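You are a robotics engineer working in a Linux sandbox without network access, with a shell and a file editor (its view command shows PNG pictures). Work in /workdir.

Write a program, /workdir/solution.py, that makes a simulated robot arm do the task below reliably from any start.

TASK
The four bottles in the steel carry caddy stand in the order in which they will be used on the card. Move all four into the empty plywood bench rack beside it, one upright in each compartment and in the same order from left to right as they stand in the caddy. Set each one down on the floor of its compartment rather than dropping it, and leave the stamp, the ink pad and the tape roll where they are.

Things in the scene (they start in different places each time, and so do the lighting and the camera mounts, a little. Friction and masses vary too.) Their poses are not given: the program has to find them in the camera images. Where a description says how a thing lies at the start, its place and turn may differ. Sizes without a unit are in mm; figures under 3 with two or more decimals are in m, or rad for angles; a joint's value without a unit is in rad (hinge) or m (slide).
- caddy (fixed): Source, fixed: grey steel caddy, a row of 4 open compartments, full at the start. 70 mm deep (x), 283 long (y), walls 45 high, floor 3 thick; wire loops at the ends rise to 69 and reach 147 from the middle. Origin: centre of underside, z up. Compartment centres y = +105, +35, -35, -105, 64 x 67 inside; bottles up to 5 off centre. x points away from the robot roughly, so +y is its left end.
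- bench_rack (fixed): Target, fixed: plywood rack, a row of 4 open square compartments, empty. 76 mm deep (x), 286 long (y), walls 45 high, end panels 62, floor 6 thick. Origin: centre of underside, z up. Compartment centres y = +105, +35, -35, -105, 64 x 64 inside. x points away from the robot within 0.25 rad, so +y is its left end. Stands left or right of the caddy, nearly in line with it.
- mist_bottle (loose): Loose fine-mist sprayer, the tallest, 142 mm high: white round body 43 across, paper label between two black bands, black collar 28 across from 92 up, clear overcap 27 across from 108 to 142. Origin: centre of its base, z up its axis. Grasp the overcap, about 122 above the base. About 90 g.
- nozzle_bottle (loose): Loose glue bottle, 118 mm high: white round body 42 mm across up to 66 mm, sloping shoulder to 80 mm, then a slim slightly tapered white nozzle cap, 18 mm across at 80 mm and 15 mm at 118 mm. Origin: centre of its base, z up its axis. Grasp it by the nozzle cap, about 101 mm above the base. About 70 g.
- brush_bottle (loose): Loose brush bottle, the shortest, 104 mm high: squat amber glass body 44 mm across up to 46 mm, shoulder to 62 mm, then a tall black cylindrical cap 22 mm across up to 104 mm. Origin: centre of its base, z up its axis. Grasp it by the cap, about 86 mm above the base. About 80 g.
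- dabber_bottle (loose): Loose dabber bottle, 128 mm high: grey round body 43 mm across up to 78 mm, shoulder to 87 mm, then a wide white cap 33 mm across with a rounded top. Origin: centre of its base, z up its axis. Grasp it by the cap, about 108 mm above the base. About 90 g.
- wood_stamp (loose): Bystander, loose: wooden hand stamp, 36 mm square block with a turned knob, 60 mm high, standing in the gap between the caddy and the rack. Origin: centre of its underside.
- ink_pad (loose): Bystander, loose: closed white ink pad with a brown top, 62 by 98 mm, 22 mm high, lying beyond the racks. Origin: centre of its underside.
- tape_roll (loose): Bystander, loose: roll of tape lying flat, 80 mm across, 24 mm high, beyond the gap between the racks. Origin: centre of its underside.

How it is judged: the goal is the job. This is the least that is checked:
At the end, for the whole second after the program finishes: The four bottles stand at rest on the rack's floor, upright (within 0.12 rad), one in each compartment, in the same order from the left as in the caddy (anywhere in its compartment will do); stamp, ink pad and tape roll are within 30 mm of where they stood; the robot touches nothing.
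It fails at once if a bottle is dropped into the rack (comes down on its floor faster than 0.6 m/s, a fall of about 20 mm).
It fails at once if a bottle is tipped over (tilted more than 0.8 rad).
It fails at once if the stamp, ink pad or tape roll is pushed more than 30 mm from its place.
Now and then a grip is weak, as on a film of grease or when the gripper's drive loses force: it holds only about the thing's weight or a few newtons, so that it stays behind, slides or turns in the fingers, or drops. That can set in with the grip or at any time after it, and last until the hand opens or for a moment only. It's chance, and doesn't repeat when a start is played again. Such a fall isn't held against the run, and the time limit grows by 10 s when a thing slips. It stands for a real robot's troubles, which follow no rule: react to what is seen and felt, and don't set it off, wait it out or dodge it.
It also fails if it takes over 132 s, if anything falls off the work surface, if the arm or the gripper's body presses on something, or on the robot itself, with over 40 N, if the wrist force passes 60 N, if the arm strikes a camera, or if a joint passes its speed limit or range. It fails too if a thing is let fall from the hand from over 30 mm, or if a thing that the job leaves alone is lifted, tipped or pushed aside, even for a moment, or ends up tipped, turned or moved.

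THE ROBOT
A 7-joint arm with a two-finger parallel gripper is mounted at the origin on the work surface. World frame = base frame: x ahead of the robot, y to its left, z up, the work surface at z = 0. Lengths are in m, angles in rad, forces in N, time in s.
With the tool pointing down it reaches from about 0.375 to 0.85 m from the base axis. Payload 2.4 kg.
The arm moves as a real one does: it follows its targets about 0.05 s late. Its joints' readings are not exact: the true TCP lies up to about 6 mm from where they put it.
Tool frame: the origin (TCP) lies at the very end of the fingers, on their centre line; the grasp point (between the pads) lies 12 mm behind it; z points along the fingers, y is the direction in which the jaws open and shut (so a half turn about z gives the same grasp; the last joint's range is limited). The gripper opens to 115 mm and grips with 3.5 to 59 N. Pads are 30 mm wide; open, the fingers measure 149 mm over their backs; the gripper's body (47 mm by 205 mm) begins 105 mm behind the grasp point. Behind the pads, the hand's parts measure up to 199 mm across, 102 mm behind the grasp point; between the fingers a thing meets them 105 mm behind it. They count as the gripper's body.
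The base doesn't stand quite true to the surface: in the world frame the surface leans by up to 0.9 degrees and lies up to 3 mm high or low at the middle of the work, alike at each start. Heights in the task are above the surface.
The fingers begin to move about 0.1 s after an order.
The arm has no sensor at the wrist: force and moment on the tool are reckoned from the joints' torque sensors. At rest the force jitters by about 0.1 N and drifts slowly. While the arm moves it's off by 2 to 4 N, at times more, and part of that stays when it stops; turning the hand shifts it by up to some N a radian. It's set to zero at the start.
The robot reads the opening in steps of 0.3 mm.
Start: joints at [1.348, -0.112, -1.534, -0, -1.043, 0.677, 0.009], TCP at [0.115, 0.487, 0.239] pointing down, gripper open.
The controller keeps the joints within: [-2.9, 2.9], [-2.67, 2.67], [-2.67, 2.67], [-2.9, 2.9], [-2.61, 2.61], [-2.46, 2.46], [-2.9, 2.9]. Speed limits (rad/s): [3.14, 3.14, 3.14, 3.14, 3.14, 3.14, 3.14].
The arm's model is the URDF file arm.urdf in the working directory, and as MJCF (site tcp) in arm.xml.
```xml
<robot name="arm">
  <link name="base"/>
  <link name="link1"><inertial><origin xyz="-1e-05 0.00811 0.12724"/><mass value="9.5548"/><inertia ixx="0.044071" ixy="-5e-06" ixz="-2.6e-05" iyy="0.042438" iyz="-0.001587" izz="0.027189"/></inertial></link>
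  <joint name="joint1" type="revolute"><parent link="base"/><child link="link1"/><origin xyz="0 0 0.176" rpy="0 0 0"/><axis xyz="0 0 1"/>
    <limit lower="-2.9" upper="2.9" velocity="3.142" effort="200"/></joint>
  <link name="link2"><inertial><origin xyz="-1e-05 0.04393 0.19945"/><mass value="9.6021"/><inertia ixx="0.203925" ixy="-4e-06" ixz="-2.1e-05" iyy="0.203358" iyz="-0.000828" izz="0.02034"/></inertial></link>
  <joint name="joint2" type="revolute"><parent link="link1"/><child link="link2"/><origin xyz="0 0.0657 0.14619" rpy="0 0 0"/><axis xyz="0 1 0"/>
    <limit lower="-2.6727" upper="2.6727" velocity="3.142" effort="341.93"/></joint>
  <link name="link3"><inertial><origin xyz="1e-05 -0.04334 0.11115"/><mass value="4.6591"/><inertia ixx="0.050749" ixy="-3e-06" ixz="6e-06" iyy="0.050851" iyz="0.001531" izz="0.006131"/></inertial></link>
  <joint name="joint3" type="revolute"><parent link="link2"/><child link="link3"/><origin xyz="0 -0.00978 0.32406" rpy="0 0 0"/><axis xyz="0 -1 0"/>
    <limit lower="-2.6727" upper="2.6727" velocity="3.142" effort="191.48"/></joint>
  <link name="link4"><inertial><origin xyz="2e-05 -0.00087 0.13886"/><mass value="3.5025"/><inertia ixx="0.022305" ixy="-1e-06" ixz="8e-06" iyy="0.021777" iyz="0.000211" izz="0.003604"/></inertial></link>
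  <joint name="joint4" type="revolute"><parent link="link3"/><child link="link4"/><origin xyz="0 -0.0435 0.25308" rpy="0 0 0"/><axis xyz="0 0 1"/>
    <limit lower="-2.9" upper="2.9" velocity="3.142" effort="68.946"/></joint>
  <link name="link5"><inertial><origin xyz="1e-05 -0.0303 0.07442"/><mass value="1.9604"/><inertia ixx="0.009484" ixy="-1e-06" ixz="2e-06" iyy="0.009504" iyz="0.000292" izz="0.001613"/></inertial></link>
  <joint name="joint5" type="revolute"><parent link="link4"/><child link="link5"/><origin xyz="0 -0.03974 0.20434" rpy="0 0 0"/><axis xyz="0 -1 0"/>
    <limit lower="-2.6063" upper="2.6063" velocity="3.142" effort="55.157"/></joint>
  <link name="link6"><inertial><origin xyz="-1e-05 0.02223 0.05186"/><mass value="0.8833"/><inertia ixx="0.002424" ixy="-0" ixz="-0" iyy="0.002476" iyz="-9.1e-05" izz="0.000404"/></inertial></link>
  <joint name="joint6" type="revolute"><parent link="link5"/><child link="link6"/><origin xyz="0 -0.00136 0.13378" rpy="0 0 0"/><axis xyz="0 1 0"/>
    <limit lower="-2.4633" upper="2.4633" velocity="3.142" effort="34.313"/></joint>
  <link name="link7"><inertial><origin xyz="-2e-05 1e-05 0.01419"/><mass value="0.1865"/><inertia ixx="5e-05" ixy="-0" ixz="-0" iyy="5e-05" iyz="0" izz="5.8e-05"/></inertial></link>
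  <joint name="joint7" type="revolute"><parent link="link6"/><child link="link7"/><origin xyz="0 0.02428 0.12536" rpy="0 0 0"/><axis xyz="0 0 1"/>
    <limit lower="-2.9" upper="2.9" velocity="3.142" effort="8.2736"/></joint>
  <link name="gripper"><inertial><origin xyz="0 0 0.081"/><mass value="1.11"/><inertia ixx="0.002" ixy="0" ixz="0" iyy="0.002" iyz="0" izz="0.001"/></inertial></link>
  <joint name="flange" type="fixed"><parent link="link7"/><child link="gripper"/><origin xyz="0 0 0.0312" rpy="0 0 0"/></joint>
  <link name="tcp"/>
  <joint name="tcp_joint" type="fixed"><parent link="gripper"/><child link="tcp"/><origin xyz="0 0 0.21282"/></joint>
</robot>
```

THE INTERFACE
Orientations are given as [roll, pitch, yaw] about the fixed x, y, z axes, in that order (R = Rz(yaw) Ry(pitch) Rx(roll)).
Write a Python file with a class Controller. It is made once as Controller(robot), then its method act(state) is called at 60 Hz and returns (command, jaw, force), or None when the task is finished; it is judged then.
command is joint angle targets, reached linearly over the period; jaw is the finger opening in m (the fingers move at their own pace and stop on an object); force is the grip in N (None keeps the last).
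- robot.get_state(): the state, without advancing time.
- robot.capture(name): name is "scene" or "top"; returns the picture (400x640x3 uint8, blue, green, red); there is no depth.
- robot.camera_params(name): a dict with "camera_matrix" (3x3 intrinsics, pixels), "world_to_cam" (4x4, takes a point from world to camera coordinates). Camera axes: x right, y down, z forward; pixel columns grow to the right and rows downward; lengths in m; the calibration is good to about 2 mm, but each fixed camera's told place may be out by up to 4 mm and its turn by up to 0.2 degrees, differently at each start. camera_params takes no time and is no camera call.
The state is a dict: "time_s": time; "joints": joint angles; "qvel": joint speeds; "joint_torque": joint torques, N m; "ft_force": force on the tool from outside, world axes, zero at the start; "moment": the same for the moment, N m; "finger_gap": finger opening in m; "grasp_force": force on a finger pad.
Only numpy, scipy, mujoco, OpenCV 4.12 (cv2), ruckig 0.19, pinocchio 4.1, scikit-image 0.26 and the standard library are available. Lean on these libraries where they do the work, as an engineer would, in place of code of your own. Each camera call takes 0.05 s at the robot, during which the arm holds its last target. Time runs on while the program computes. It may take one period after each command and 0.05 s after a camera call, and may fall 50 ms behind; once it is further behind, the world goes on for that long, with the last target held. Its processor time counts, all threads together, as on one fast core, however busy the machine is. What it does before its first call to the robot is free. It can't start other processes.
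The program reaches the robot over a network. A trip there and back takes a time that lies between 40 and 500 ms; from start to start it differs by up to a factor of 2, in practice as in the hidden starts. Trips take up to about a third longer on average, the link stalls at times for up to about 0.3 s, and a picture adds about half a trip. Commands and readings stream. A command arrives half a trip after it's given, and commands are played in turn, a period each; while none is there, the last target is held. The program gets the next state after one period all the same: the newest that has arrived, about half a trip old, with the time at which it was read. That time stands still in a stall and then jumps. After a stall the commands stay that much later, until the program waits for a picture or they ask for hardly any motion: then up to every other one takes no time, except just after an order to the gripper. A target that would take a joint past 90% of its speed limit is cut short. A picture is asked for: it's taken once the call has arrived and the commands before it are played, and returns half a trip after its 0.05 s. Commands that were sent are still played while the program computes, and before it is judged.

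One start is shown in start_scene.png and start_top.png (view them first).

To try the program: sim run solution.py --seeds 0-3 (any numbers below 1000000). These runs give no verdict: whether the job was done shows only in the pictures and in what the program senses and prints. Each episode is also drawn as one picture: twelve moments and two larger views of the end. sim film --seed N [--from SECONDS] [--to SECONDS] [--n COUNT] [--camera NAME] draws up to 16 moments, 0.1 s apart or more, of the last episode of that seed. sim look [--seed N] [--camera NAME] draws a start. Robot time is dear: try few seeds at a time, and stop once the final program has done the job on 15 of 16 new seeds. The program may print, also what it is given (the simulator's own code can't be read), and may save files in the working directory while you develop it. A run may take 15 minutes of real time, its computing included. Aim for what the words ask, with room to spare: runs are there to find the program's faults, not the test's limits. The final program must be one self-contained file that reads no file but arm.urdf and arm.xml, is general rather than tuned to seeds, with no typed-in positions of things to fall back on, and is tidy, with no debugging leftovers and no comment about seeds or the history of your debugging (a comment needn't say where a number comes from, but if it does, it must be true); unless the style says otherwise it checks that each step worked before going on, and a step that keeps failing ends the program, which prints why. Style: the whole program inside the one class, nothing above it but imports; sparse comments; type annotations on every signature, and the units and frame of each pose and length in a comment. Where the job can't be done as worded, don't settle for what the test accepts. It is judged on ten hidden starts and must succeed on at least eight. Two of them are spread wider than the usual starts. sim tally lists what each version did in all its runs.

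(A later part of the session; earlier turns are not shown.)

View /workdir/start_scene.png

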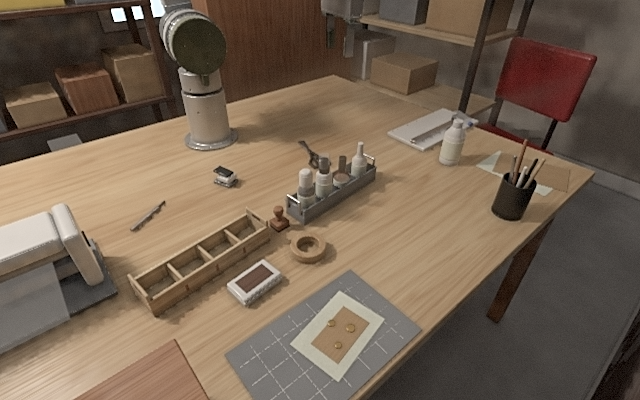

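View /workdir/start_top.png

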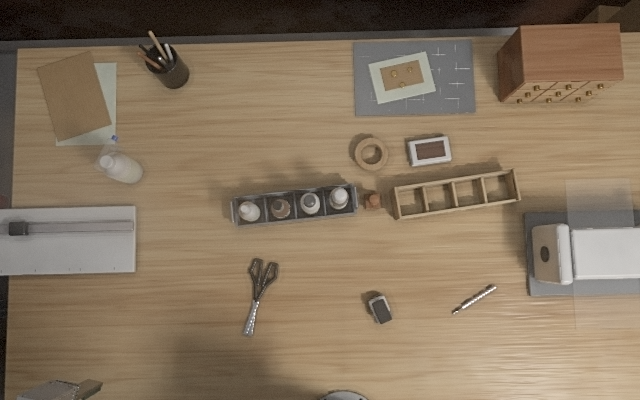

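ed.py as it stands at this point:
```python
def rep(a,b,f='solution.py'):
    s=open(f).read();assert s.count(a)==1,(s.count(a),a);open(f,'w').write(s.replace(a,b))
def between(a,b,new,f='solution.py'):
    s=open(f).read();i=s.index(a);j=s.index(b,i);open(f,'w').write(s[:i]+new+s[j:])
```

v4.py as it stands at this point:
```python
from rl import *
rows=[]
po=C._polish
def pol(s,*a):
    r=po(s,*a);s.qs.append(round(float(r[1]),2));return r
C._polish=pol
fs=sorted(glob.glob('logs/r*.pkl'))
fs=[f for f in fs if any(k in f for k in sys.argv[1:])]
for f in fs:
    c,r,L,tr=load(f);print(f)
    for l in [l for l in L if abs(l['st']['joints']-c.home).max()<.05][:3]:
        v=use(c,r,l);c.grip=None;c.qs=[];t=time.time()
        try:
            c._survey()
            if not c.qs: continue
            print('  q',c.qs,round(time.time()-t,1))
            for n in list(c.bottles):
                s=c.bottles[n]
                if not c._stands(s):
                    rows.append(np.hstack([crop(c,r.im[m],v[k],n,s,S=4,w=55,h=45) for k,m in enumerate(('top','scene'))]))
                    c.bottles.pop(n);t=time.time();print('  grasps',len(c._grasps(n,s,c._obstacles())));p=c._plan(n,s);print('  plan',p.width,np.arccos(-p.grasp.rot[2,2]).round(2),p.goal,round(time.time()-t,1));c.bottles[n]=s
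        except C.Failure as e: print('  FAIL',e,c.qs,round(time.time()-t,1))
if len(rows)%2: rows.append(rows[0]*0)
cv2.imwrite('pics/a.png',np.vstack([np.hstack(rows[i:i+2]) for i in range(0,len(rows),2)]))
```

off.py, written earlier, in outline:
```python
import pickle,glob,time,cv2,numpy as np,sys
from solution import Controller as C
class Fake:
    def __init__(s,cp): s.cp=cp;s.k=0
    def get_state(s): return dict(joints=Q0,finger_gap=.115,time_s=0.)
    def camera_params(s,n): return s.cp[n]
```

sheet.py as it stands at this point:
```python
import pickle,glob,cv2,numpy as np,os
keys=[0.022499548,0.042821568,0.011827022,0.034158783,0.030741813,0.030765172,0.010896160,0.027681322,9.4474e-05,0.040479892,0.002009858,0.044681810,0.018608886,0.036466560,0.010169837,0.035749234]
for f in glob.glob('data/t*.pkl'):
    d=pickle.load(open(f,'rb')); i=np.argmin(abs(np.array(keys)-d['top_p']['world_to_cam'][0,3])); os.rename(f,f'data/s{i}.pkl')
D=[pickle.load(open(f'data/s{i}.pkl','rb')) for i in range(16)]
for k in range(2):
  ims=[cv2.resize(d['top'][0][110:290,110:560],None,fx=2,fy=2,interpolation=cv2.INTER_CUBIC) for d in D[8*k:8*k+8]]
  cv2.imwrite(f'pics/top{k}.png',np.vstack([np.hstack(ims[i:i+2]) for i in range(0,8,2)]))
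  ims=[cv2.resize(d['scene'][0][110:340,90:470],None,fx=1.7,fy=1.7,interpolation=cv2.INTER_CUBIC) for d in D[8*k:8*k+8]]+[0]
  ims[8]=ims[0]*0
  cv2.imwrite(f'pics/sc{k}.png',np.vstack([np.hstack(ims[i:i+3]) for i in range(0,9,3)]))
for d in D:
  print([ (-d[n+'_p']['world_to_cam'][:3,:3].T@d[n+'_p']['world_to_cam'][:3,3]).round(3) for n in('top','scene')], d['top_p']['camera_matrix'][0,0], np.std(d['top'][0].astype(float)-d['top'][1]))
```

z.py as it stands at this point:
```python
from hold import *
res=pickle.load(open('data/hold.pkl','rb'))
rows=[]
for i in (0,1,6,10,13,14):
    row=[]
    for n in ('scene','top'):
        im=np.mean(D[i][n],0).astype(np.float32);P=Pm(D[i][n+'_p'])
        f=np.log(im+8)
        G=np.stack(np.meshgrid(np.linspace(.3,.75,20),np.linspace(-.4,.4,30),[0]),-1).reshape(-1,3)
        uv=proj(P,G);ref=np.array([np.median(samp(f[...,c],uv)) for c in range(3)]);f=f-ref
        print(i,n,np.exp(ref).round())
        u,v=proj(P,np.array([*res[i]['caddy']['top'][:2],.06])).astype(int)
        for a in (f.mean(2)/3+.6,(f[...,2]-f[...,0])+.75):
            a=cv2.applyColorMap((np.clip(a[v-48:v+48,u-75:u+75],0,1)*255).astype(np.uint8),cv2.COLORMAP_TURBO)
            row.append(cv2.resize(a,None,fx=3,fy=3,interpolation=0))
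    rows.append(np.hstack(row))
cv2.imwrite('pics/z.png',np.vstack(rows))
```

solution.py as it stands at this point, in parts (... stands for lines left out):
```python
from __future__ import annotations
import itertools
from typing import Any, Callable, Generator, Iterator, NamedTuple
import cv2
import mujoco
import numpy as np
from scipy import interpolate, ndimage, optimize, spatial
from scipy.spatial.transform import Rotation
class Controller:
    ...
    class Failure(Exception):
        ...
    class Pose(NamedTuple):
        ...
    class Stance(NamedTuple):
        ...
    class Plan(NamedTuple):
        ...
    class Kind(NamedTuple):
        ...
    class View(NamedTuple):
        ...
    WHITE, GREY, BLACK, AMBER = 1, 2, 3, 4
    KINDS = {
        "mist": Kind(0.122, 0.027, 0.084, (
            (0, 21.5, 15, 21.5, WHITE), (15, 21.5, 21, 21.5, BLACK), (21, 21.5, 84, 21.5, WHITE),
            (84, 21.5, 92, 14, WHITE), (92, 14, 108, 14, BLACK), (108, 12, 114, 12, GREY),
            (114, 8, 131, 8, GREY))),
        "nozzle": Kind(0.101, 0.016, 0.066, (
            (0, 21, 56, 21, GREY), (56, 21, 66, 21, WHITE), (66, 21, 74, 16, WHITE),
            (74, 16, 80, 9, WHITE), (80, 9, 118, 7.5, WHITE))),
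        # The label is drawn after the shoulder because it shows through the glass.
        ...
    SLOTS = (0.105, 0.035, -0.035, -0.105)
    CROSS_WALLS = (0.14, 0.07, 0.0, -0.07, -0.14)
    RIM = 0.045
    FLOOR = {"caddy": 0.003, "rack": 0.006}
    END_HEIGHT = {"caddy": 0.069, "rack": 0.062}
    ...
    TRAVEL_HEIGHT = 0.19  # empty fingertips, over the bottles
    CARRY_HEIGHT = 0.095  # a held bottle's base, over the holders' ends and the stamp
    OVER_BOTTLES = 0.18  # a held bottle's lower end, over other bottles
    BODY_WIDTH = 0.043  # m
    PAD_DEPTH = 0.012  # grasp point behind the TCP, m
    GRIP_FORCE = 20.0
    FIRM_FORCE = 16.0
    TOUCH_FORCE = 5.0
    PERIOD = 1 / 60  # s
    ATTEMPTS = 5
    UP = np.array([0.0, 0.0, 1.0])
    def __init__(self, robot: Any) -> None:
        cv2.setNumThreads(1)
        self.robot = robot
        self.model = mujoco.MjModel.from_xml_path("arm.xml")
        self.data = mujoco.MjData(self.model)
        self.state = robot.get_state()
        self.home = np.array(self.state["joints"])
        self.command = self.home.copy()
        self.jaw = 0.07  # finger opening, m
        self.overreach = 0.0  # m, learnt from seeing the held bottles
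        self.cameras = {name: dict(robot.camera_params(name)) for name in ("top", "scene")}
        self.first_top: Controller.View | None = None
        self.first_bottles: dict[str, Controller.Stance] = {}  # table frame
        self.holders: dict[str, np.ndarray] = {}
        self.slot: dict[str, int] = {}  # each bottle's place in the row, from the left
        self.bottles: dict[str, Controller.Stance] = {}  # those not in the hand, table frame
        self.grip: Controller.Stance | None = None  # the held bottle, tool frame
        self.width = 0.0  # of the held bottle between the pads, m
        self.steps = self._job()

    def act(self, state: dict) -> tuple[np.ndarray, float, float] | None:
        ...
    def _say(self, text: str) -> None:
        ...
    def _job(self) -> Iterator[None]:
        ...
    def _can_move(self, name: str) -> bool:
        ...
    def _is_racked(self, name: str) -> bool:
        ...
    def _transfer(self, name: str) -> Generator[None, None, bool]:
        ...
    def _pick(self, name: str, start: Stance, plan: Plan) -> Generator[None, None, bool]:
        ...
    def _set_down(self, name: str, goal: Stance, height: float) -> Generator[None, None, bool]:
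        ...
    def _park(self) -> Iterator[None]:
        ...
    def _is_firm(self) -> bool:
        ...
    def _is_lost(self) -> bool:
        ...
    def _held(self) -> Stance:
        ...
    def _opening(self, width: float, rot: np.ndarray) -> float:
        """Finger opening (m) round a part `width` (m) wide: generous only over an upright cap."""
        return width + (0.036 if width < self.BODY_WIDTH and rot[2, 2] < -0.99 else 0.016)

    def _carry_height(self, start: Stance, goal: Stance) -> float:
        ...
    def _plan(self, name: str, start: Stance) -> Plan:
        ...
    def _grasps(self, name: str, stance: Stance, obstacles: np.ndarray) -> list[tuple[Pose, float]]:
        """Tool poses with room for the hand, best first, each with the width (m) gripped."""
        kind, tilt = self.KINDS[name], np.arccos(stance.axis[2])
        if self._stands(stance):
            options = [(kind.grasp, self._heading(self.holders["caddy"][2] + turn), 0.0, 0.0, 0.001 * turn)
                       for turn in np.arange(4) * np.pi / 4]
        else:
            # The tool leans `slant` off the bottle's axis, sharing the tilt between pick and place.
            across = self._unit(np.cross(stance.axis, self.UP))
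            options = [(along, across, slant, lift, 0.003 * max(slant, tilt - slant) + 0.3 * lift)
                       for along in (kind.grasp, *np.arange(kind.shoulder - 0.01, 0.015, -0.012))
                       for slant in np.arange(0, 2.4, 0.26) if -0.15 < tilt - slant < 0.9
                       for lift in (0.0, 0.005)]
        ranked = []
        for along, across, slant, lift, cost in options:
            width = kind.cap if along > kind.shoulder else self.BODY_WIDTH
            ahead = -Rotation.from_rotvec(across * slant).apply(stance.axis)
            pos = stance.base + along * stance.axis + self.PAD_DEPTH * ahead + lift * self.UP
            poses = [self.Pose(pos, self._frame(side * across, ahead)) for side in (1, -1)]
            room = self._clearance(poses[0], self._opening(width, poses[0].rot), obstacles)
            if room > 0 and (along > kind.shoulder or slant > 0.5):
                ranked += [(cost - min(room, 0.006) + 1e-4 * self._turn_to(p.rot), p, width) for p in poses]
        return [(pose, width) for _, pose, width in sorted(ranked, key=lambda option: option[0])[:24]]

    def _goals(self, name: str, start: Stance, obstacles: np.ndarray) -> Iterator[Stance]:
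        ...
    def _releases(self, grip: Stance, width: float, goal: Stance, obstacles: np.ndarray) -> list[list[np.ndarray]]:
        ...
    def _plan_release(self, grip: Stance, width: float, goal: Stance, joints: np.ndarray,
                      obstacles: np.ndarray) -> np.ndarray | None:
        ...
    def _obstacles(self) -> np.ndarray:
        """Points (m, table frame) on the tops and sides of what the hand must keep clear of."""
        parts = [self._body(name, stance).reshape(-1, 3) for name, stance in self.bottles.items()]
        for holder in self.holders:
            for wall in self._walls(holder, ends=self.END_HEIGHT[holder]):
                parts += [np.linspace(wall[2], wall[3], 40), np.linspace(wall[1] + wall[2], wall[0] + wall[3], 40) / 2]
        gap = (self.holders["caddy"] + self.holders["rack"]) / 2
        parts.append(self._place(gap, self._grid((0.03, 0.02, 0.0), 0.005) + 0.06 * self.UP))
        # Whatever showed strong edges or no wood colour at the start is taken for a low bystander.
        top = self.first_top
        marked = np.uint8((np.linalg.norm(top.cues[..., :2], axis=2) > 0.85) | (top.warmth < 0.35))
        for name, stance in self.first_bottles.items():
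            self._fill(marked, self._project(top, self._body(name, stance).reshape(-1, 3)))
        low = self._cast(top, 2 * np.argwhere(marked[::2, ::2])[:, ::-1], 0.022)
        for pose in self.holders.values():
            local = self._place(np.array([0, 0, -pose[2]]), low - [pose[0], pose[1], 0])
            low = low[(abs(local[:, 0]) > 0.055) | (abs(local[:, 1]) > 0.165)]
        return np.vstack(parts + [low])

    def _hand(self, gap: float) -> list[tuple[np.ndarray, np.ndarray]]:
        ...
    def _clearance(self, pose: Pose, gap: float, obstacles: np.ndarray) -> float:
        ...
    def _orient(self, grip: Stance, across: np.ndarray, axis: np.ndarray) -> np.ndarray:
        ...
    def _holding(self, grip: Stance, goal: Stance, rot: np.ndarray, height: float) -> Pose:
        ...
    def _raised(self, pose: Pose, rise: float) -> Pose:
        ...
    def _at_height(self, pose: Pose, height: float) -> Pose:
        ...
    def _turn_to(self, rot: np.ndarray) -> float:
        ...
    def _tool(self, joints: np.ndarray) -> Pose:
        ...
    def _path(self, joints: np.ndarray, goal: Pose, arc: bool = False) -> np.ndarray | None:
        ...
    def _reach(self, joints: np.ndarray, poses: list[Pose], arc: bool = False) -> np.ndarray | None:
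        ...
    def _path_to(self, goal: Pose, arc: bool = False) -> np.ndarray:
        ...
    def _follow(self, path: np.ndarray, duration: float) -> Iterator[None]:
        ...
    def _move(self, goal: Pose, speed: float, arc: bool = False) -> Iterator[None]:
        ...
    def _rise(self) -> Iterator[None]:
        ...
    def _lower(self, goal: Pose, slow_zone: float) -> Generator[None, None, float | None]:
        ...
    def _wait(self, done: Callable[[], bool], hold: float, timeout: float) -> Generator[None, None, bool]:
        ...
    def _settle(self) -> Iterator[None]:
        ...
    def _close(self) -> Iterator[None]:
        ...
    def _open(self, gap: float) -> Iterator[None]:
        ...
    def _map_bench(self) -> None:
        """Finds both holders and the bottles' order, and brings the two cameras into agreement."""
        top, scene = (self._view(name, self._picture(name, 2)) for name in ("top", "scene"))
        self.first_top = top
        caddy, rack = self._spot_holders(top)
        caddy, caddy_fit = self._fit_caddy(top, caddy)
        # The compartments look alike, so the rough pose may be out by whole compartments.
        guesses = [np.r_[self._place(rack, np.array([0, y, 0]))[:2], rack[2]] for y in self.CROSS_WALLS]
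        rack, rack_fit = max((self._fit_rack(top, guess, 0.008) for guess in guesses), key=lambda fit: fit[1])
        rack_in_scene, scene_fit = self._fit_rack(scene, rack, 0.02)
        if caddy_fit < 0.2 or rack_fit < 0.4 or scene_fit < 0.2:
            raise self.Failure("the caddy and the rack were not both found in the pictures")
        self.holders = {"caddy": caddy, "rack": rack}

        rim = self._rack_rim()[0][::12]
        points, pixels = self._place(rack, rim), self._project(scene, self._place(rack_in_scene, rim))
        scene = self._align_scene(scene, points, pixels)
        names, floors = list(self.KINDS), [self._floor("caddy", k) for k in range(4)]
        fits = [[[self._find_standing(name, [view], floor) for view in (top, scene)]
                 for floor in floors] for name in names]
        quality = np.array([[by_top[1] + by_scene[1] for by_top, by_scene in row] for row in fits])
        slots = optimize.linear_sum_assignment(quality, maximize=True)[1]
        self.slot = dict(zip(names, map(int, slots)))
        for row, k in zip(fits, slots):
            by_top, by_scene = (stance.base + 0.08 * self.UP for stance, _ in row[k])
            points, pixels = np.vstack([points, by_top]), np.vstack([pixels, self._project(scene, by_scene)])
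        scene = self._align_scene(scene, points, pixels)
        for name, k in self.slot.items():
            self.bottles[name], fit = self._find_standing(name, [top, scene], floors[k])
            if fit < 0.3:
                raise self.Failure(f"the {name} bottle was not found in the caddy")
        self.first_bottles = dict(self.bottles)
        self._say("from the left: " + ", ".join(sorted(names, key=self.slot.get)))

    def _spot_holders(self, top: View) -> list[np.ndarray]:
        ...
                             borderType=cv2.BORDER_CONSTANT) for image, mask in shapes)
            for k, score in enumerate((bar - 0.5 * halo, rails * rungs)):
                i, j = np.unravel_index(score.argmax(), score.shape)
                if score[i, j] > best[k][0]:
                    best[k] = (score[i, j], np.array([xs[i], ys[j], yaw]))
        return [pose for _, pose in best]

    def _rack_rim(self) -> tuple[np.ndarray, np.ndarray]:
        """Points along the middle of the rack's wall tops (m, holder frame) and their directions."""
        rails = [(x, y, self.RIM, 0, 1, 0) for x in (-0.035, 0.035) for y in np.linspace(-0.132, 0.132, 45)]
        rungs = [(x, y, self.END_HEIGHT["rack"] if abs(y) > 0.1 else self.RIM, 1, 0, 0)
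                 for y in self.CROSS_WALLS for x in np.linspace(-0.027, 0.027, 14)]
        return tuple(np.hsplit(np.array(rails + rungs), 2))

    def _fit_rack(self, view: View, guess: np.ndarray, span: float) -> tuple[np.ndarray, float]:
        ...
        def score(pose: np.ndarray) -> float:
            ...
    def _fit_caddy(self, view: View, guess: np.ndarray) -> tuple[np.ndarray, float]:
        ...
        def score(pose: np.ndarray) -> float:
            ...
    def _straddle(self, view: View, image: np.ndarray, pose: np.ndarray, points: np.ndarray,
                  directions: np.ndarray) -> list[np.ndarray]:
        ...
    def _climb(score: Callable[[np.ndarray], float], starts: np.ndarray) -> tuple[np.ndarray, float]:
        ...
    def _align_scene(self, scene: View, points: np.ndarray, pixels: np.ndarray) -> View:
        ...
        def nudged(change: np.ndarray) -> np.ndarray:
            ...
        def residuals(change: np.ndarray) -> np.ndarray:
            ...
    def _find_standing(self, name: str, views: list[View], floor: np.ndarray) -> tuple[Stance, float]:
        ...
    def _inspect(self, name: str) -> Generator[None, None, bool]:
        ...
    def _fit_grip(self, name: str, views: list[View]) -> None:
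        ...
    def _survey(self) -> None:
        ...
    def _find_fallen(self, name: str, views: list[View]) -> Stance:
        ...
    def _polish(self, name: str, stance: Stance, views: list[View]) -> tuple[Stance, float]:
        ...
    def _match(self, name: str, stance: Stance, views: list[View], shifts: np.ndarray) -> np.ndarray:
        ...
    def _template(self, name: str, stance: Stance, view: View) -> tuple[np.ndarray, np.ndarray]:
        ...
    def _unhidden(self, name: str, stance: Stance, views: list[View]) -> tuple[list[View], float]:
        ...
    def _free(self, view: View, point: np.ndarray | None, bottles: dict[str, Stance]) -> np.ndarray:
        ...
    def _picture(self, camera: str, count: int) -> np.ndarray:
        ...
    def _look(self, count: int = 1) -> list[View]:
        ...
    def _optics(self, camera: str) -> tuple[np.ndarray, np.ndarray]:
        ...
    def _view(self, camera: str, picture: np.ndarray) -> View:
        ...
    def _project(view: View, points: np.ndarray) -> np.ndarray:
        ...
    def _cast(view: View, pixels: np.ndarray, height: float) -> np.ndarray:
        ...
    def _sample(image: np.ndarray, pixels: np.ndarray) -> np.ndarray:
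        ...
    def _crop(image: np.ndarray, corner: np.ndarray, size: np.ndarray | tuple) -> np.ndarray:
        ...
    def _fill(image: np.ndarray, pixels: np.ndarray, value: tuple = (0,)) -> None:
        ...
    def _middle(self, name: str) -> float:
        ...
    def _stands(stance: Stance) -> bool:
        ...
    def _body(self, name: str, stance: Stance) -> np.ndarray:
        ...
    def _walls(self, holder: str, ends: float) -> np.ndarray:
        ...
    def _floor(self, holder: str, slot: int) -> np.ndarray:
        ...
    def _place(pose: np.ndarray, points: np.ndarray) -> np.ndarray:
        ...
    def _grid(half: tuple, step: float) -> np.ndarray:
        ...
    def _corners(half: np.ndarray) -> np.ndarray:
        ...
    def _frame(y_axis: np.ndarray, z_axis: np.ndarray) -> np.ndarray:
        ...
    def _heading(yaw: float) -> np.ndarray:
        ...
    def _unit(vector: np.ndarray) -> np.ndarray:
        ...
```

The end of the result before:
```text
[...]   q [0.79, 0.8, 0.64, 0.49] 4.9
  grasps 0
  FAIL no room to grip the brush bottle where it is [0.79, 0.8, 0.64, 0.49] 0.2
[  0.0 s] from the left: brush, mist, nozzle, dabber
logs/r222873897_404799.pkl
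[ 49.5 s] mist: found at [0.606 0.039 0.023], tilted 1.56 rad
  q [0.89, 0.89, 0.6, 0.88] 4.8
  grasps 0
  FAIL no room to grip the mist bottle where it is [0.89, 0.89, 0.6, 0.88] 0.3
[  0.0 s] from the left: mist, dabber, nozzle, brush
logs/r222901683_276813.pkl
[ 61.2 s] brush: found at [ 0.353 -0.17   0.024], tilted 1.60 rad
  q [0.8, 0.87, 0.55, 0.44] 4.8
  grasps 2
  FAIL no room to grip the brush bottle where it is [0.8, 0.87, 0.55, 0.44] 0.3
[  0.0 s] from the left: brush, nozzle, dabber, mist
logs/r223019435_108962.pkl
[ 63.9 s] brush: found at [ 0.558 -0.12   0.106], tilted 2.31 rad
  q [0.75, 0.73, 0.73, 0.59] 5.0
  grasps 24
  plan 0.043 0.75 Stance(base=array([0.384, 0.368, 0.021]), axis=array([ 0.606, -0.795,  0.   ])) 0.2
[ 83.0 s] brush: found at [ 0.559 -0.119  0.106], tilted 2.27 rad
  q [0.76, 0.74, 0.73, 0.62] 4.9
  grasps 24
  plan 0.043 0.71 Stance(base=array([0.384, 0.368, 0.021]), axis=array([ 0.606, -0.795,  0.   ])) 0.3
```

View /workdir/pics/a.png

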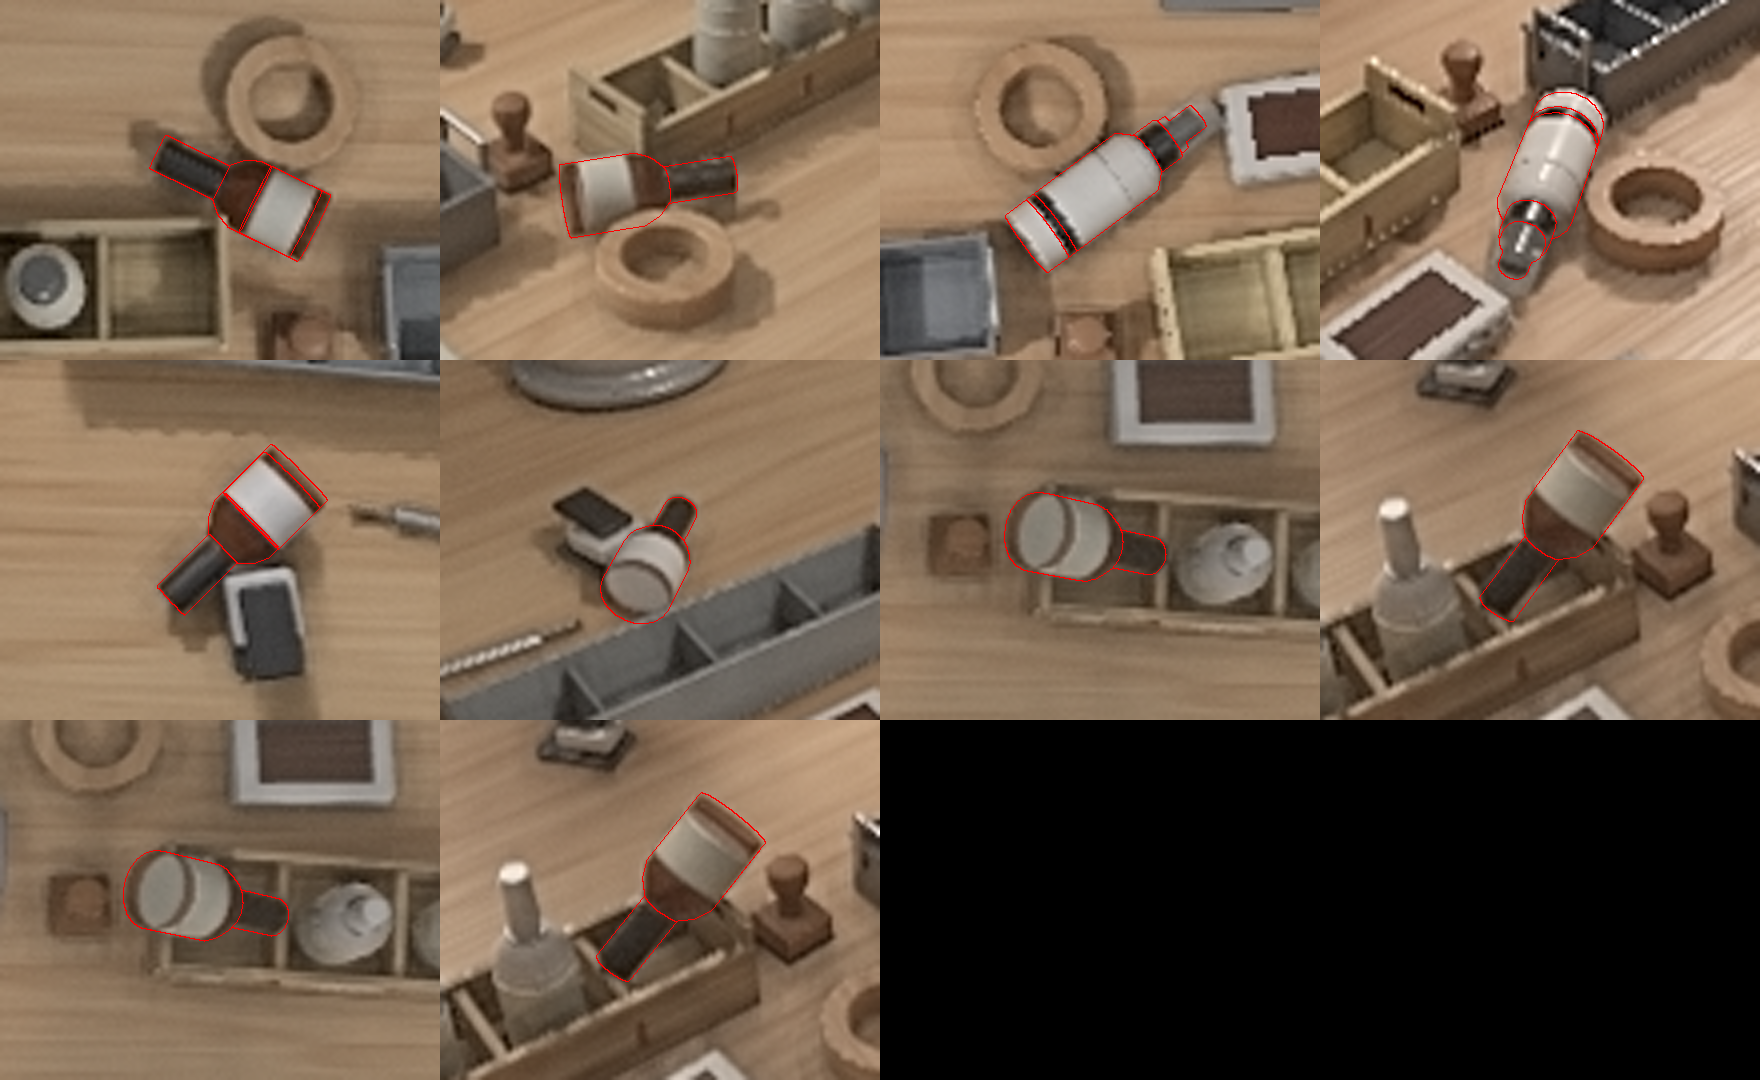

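```bash
cd /workdir; python - <<'E'
from ed import *
between('        gap = (self.holders["caddy"]','    def _hand','''        return np.vstack(parts + [self.bystanders])

''')
rep('''        self.first_top: Controller.View | None = None
''','''        self.bystanders = np.empty((0, 3))  # points on their tops, m, table frame
        self.first_top: Controller.View | None = None
''')
rep('''        self.first_bottles = dict(self.bottles)
''','''        self.first_bottles = dict(self.bottles)
        self.bystanders = self._spot_bystanders(top)
''')
rep('''    def _rack_rim''','''    def _spot_bystanders(self, top: View) -> np.ndarray:
        """Points (m, table frame) on the stamp's gap, the tape roll and anything else not wood-coloured."""
        gap = (self.holders["caddy"] + self.holders["rack"]) / 2
        stamp = self._place(gap, self._grid((0.03, 0.02, 0), 0.005) + 0.06 * self.UP)

        # The tape has the wood's colour, so it is found by its round edge.
        angles = np.linspace(0, 2 * np.pi, 48, endpoint=False)
        ring = 0.04 * np.array([self._heading(angle) for angle in angles]) + 0.024 * self.UP
        centres = self._place(gap, self._grid((0.09, 0.09, 0), 0.003) + [0.14, 0, 0])
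        pixels = self._project(top, centres[:, None] + ring)
        normals = np.angle((pixels[0] - pixels[0].mean(axis=0)) @ [1, 1j])
        roundness = (self._sample(top.cues[..., 0], pixels) @ np.cos(2 * normals)
                     + self._sample(top.cues[..., 1], pixels) @ np.sin(2 * normals))
        tape = centres[roundness.argmax()] + np.vstack([ring, ring * [0.7, 0.7, 1]])

        marked = np.uint8((top.warmth < 0.5 * np.exp(top.luma)) | (top.luma < -1.0))
        for name, stance in self.bottles.items():
            self._fill(marked, self._project(top, self._body(name, stance).reshape(-1, 3)))
        low = self._cast(top, 2 * np.argwhere(marked[::2, ::2])[:, ::-1], 0.024)
        for pose in self.holders.values():
            local = self._place(np.array([0, 0, -pose[2]]), low - [pose[0], pose[1], 0])
            low = low[(abs(local[:, 0]) > 0.055) | (abs(local[:, 1]) > 0.165)]
        return np.vstack([stamp, tape, low])

    def _rack_rim''')
rep("for along in (kind.grasp, *np.arange(kind.shoulder - 0.01, 0.015, -0.012))","for along in np.r_[kind.grasp + np.array([0, 0.01, -0.01]), kind.shoulder - 0.01:0.01:-0.011]")
rep("for lift in (0.0, 0.005)]","for lift in (0.0, 0.006)]")
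rep("< -0.99 else 0.016)","< -0.99 else 0.014)")
rep("rot[2, 2] < -0.99 else","rot[2, 2] < -0.99 else")
E
python v4.py _108962 _276813 _945 _404799; cat > v5.py <<'E'
from off import *
R=[]
for i in (0,3,6,9,10,11,13,14):
    d=pickle.load(open(f'data/s{i}.pkl','rb'));r=Fake({n:d[n+'_p'] for n in('top','scene')});r.im=d;c=C(r);c._map_bench()
    im=d['top'][0].copy();o=c._obstacles()
    for u in c._project(c.first_top,o).round().astype(int):
        if 0<=u[0]<640 and 0<=u[1]<400: im[u[1],u[0]]=(0,0,255)
    g=list(c._goals('mist',C.Stance(np.zeros(3),np.array([1.,0,0])),o));cv2.circle(im,tuple(int(x) for x in c._project(c.first_top,g[1].base)),10,(0,255,0))
    R.append(im)
R.append(R[0]*0);cv2.imwrite('pics/z.png',np.vstack([np.hstack(R[i:i+3]) for i in (0,3,6)]))
E
python v5.py >/dev/null
```

View /workdir/pics/z.png

```text
[  0.0 s] from the left: nozzle, dabber, mist, brush
logs/r222858068_945.pkl
[ 51.9 s] brush: found at [ 0.553 -0.072  0.022], tilted 1.55 rad
  q [0.79, 0.8, 0.64, 0.49] 4.3
  grasps 0
  FAIL no room to grip the brush bottle where it is [0.79, 0.8, 0.64, 0.49] 0.3
[  0.0 s] from the left: brush, mist, nozzle, dabber
logs/r222873897_404799.pkl
[ 49.5 s] mist: found at [0.606 0.039 0.023], tilted 1.56 rad
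  q [0.89, 0.89, 0.6, 0.88] 5.2
  grasps 18
  plan 0.043 0.78 Stance(base=array([ 0.571, -0.146,  0.006]), axis=array([0., 0., 1.])) 0.5
[  0.0 s] from the left: mist, dabber, nozzle, brush
logs/r222901683_276813.pkl
[ 61.2 s] brush: found at [ 0.353 -0.17   0.024], tilted 1.60 rad
  q [0.8, 0.87, 0.55, 0.44] 5.0
  grasps 24
  plan 0.043 0.04 Stance(base=array([0.662, 0.277, 0.021]), axis=array([ 0.308, -0.951,  0.   ])) 0.5
[  0.0 s] from the left: brush, nozzle, dabber, mist
logs/r223019435_108962.pkl
[ 63.9 s] brush: found at [ 0.558 -0.12   0.106], tilted 2.31 rad
  q [0.75, 0.73, 0.73, 0.59] 4.9
  grasps 24
  plan 0.043 0.75 Stance(base=array([0.384, 0.368, 0.021]), axis=array([ 0.606, -0.795,  0.   ])) 0.3
[ 83.0 s] brush: found at [ 0.559 -0.119  0.106], tilted 2.27 rad
  q [0.76, 0.74, 0.73, 0.62] 4.8
  grasps 24
  plan 0.043 0.71 Stance(base=array([0.384, 0.368, 0.021]), axis=array([ 0.606, -0.795,  0.   ])) 0.4
```

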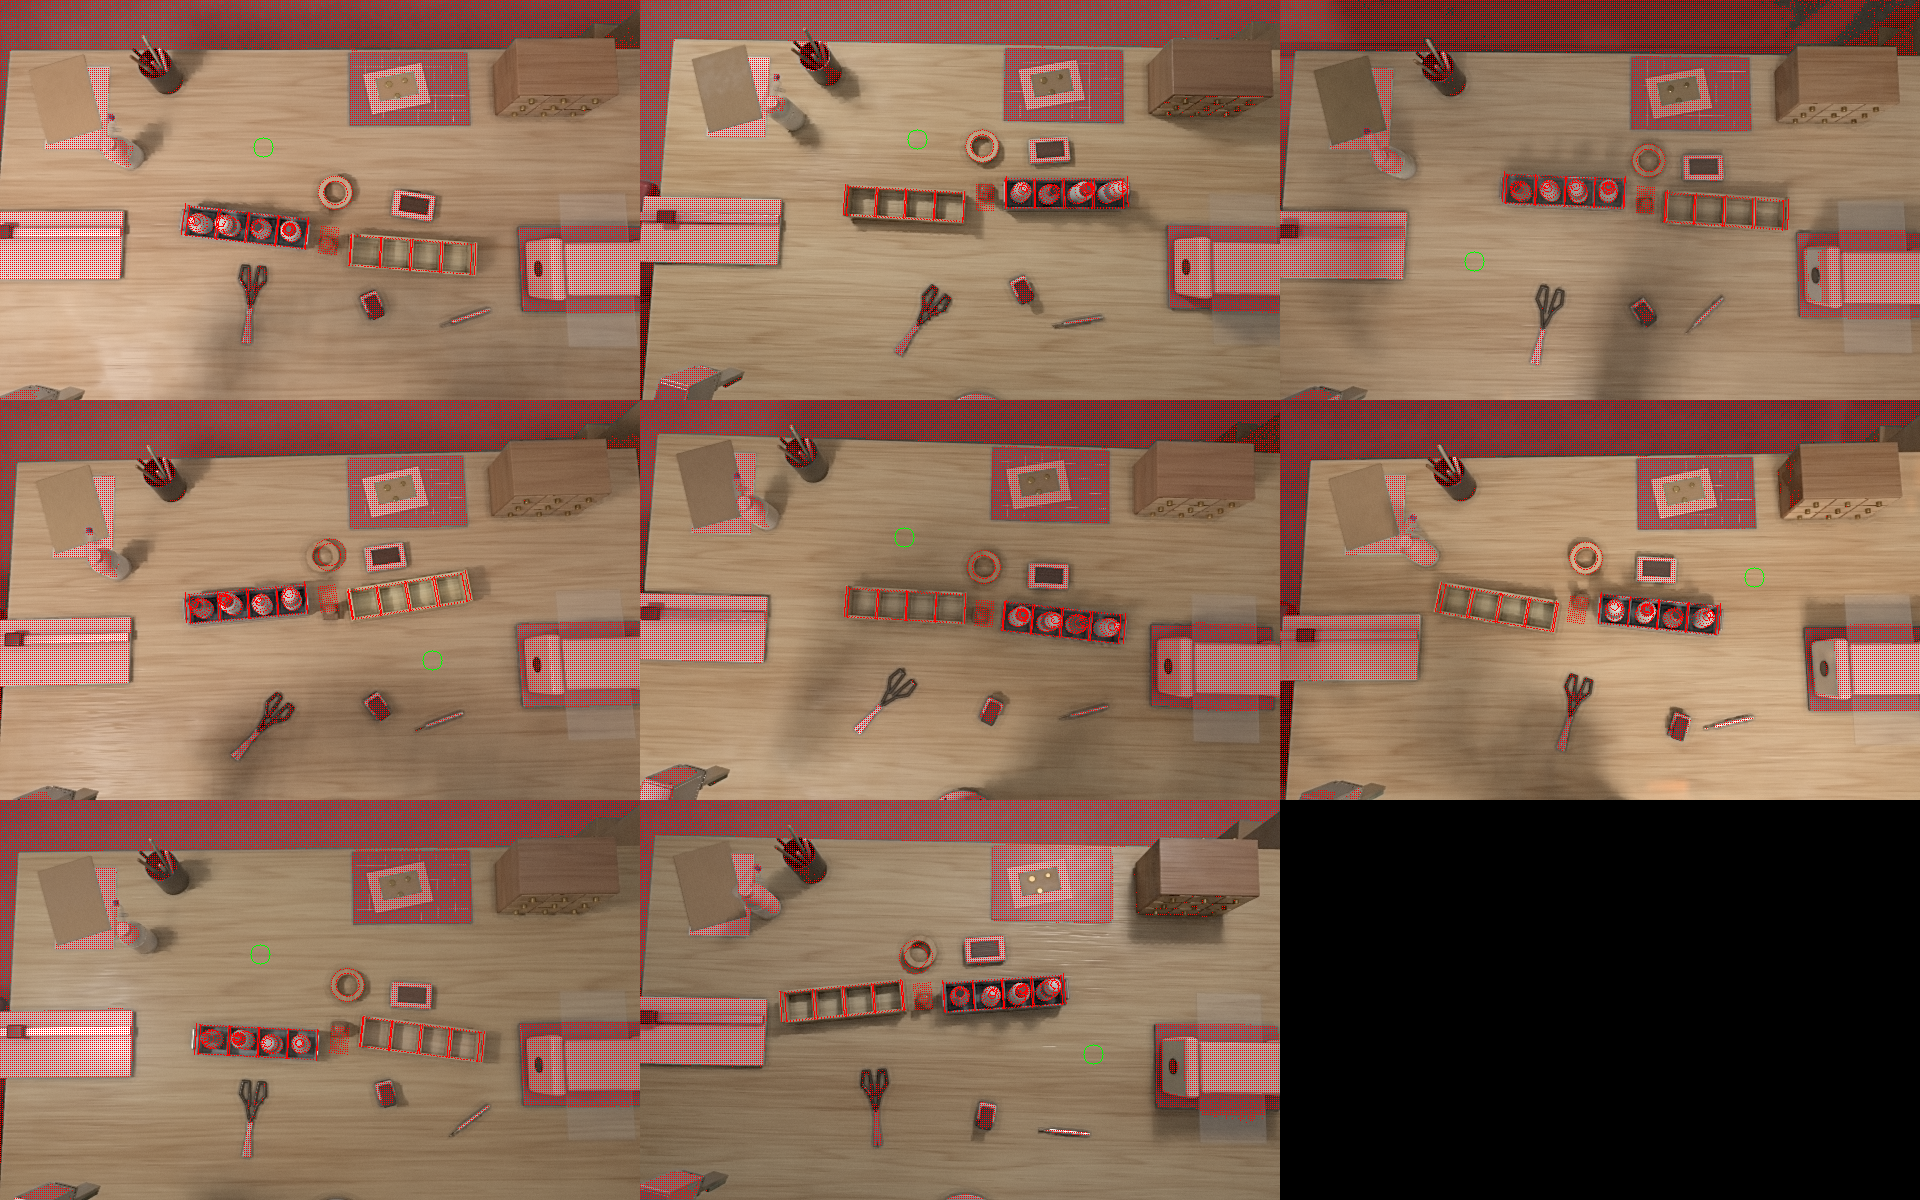

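```bash
cd /workdir; python - <<'E'
from ed import *
between('''        # The tape has the wood''','''        marked = np.uint8((top.warmth''','''        # The tape has the wood's colour, so it is found by its two round edges.
        rings = np.array([radius * self._heading(angle) + 0.024 * self.UP for radius in (0.04, 0.026)
                          for angle in np.linspace(0, 2 * np.pi, 40, endpoint=False)])
        centres = self._place(gap, self._grid((0.09, 0.09, 0), 0.003) + [0.14, 0, 0])
        pixels = self._project(top, centres[:, None] + rings)
        normals = np.angle((pixels[0] - pixels[0].mean(axis=0)) @ [1, 1j])
        roundness = (self._sample(top.cues[..., 0], pixels) @ np.cos(2 * normals)
                     + self._sample(top.cues[..., 1], pixels) @ np.sin(2 * normals))
        tape = centres[roundness.argmax()] + rings

''')
E
cat solution.py devtail.py > dev.py; cat dev.py fault.py > devf.py; time sim run devf.py --seeds 6,7,9,10 | grep -v "grip d=\|short="
```

```text
seed 6: ran (107.42 s, 7.11 s of it while the program computed)
  peaks (forces smoothed over 0.04 s; joint_speed as a share of its limit): {'wrist_N': 22.42, 'joint_speed': 0.51}
  printed:
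    [  0.0 s] from the left: brush, nozzle, dabber, mist
    [ 15.1 s] mist: set down 1 mm from its mark
    [ 28.6 s] dabber: set down 1 mm from its mark
    [ 42.7 s] nozzle: set down 2 mm from its mark
    [ 50.1 s]    INJECT drop brush at 0.63
    [ 51.0 s] brush: slipped out of the fingers
    [ 54.1 s] brush: found at [ 0.56  -0.12   0.105], tilted 2.27 rad
    [ 54.1 s]    survey {'mist': [-1.0, 0.0, 0.0], 'nozzle': [1.0, -2.0, 0.0], 'dabber': [-1.0, 0.0, 0.0], 'brush': [8.0, 48.0, 99.0]}
    [ 54.1 s]    plan width=0.043 pick_tilt=0.71 goal=[0.384 0.368 0.022] [ 0.6 -0.8  0. ]
    [ 78.3 s] brush: found at [0.385 0.368 0.02 ], tilted 1.56 rad
    [ 78.3 s]    survey {'mist': [-1.0, 0.0, 0.0], 'nozzle': [1.0, -2.0, 0.0], 'dabber': [-1.0, 0.0, 0.0], 'brush': [-167.0, 535.0, 14.0]}
    [ 78.3 s]    plan width=0.022 pick_tilt=0.78 goal=[ 0.552 -0.167  0.006] [0. 0. 1.]
    [100.5 s] brush: set down 1 mm from its mark
    [104.7 s]    survey {'mist': [-1.0, 0.0, 0.0], 'nozzle': [1.0, -2.0, 0.0], 'brush': [3.0, -3.0, 0.0], 'dabber': [-1.0, 0.0, 0.0]}
    [104.7 s] done: all four bottles stand in the rack in order
    /workdir/logs/r223483866_108962.pkl
seed 7: ran (56.76 s, 4.46 s of it while the program computed)
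  peaks (forces smoothed over 0.04 s; joint_speed as a share of its limit): {'wrist_N': 14.77, 'joint_speed': 0.51}
  printed:
    [  0.0 s] from the left: mist, dabber, nozzle, brush
    [ 14.8 s] mist: set down 2 mm from its mark
    [ 27.8 s] dabber: set down 2 mm from its mark
    [ 40.9 s] nozzle: set down 2 mm from its mark
    [ 48.2 s]    INJECT drop brush at 0.62
    [ 49.1 s] brush: slipped out of the fingers
    [ 51.7 s] brush: found at [ 0.323 -0.116  0.022], tilted 1.61 rad
    [ 51.7 s]    survey {'mist': [-2.0, 2.0, 0.0], 'nozzle': [-1.0, -1.0, 0.0], 'dabber': [-1.0, 2.0, 0.0], 'brush': [-135.0, -221.0, 16.0]}
    [ 51.7 s] stopped: no room to grip the brush bottle where it is
    /workdir/logs/r223385525_276813.pkl
seed 9: ran (88.85 s, 5.15 s of it while the program computed)
  peaks (forces smoothed over 0.04 s; joint_speed as a share of its limit): {'wrist_N': 17.35, 'joint_speed': 0.51}
  printed:
    [  0.0 s] from the left: brush, mist, nozzle, dabber
    [ 12.9 s] dabber: touched 37 mm early, looking again
    [ 19.6 s] dabber: set down 11 mm from its mark
    [ 33.0 s] nozzle: set down 8 mm from its mark
    [ 40.0 s]    INJECT drop mist at 0.48
    [ 41.1 s] mist: slipped out of the fingers
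    [ 44.0 s] mist: found at [0.535 0.038 0.036], tilted 1.75 rad
    [ 44.0 s]    survey {'nozzle': [7.0, 0.0, 0.0], 'brush': [-1.0, 391.0, -3.0], 'dabber': [10.0, -5.0, 0.0], 'mist': [-36.0, 185.0, 30.0]}
    [ 44.0 s]    plan width=0.043 pick_tilt=0.71 goal=[ 0.571 -0.146  0.006] [0. 0. 1.]
    [ 69.4 s] mist: set down 9 mm from its mark
    [ 83.3 s] brush: set down 0 mm from its mark
    [ 86.3 s]    survey {'mist': [8.0, -3.0, 0.0], 'nozzle': [7.0, 0.0, 0.0], 'brush': [1.0, -1.0, 0.0], 'dabber': [10.0, -5.0, 0.0]}
    [ 86.3 s] done: all four bottles stand in the rack in order
    /workdir/logs/r223466802_404799.pkl
seed 10: ran (58.81 s, 2.62 s of it while the program computed)
  peaks (forces smoothed over 0.04 s; joint_speed as a share of its limit): {'wrist_N': 13.44, 'joint_speed': 0.51}
  printed:
    [  0.0 s] from the left: mist, dabber, brush, nozzle
    [ 15.1 s] mist: set down 3 mm from its mark
    [ 22.1 s]    INJECT drop dabber at 0.90
    [ 22.6 s] dabber: slipped out of the fingers
    [ 24.7 s]    survey {'mist': [1.0, -3.0, 0.0], 'nozzle': [-38.0, -373.0, -3.0], 'brush': [-32.0, -374.0, -3.0], 'dabber': [3.0, 4.0, 0.0]}
    [ 40.5 s] brush: set down 2 mm from its mark
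    [ 53.7 s] nozzle: set down 1 mm from its mark
    [ 56.3 s]    survey {'mist': [1.0, -3.0, 0.0], 'nozzle': [-1.0, -2.0, 0.0], 'brush': [1.0, -3.0, 0.0], 'dabber': [3.0, 4.0, 0.0]}
    [ 56.3 s] done: all four bottles stand in the rack in order
    /workdir/logs/r223413809_20099.pkl
seed 6 drawn, picture: /workdir/pics/film_31_6.png
seed 7 drawn, picture: /workdir/pics/film_31_7.png
seed 9 drawn, picture: /workdir/pics/film_31_9.png
seed 10 drawn, picture: /workdir/pics/film_31_10.png
4 run

real	3m23.367s
user	0m0.037s
sys	0m0.016s
```

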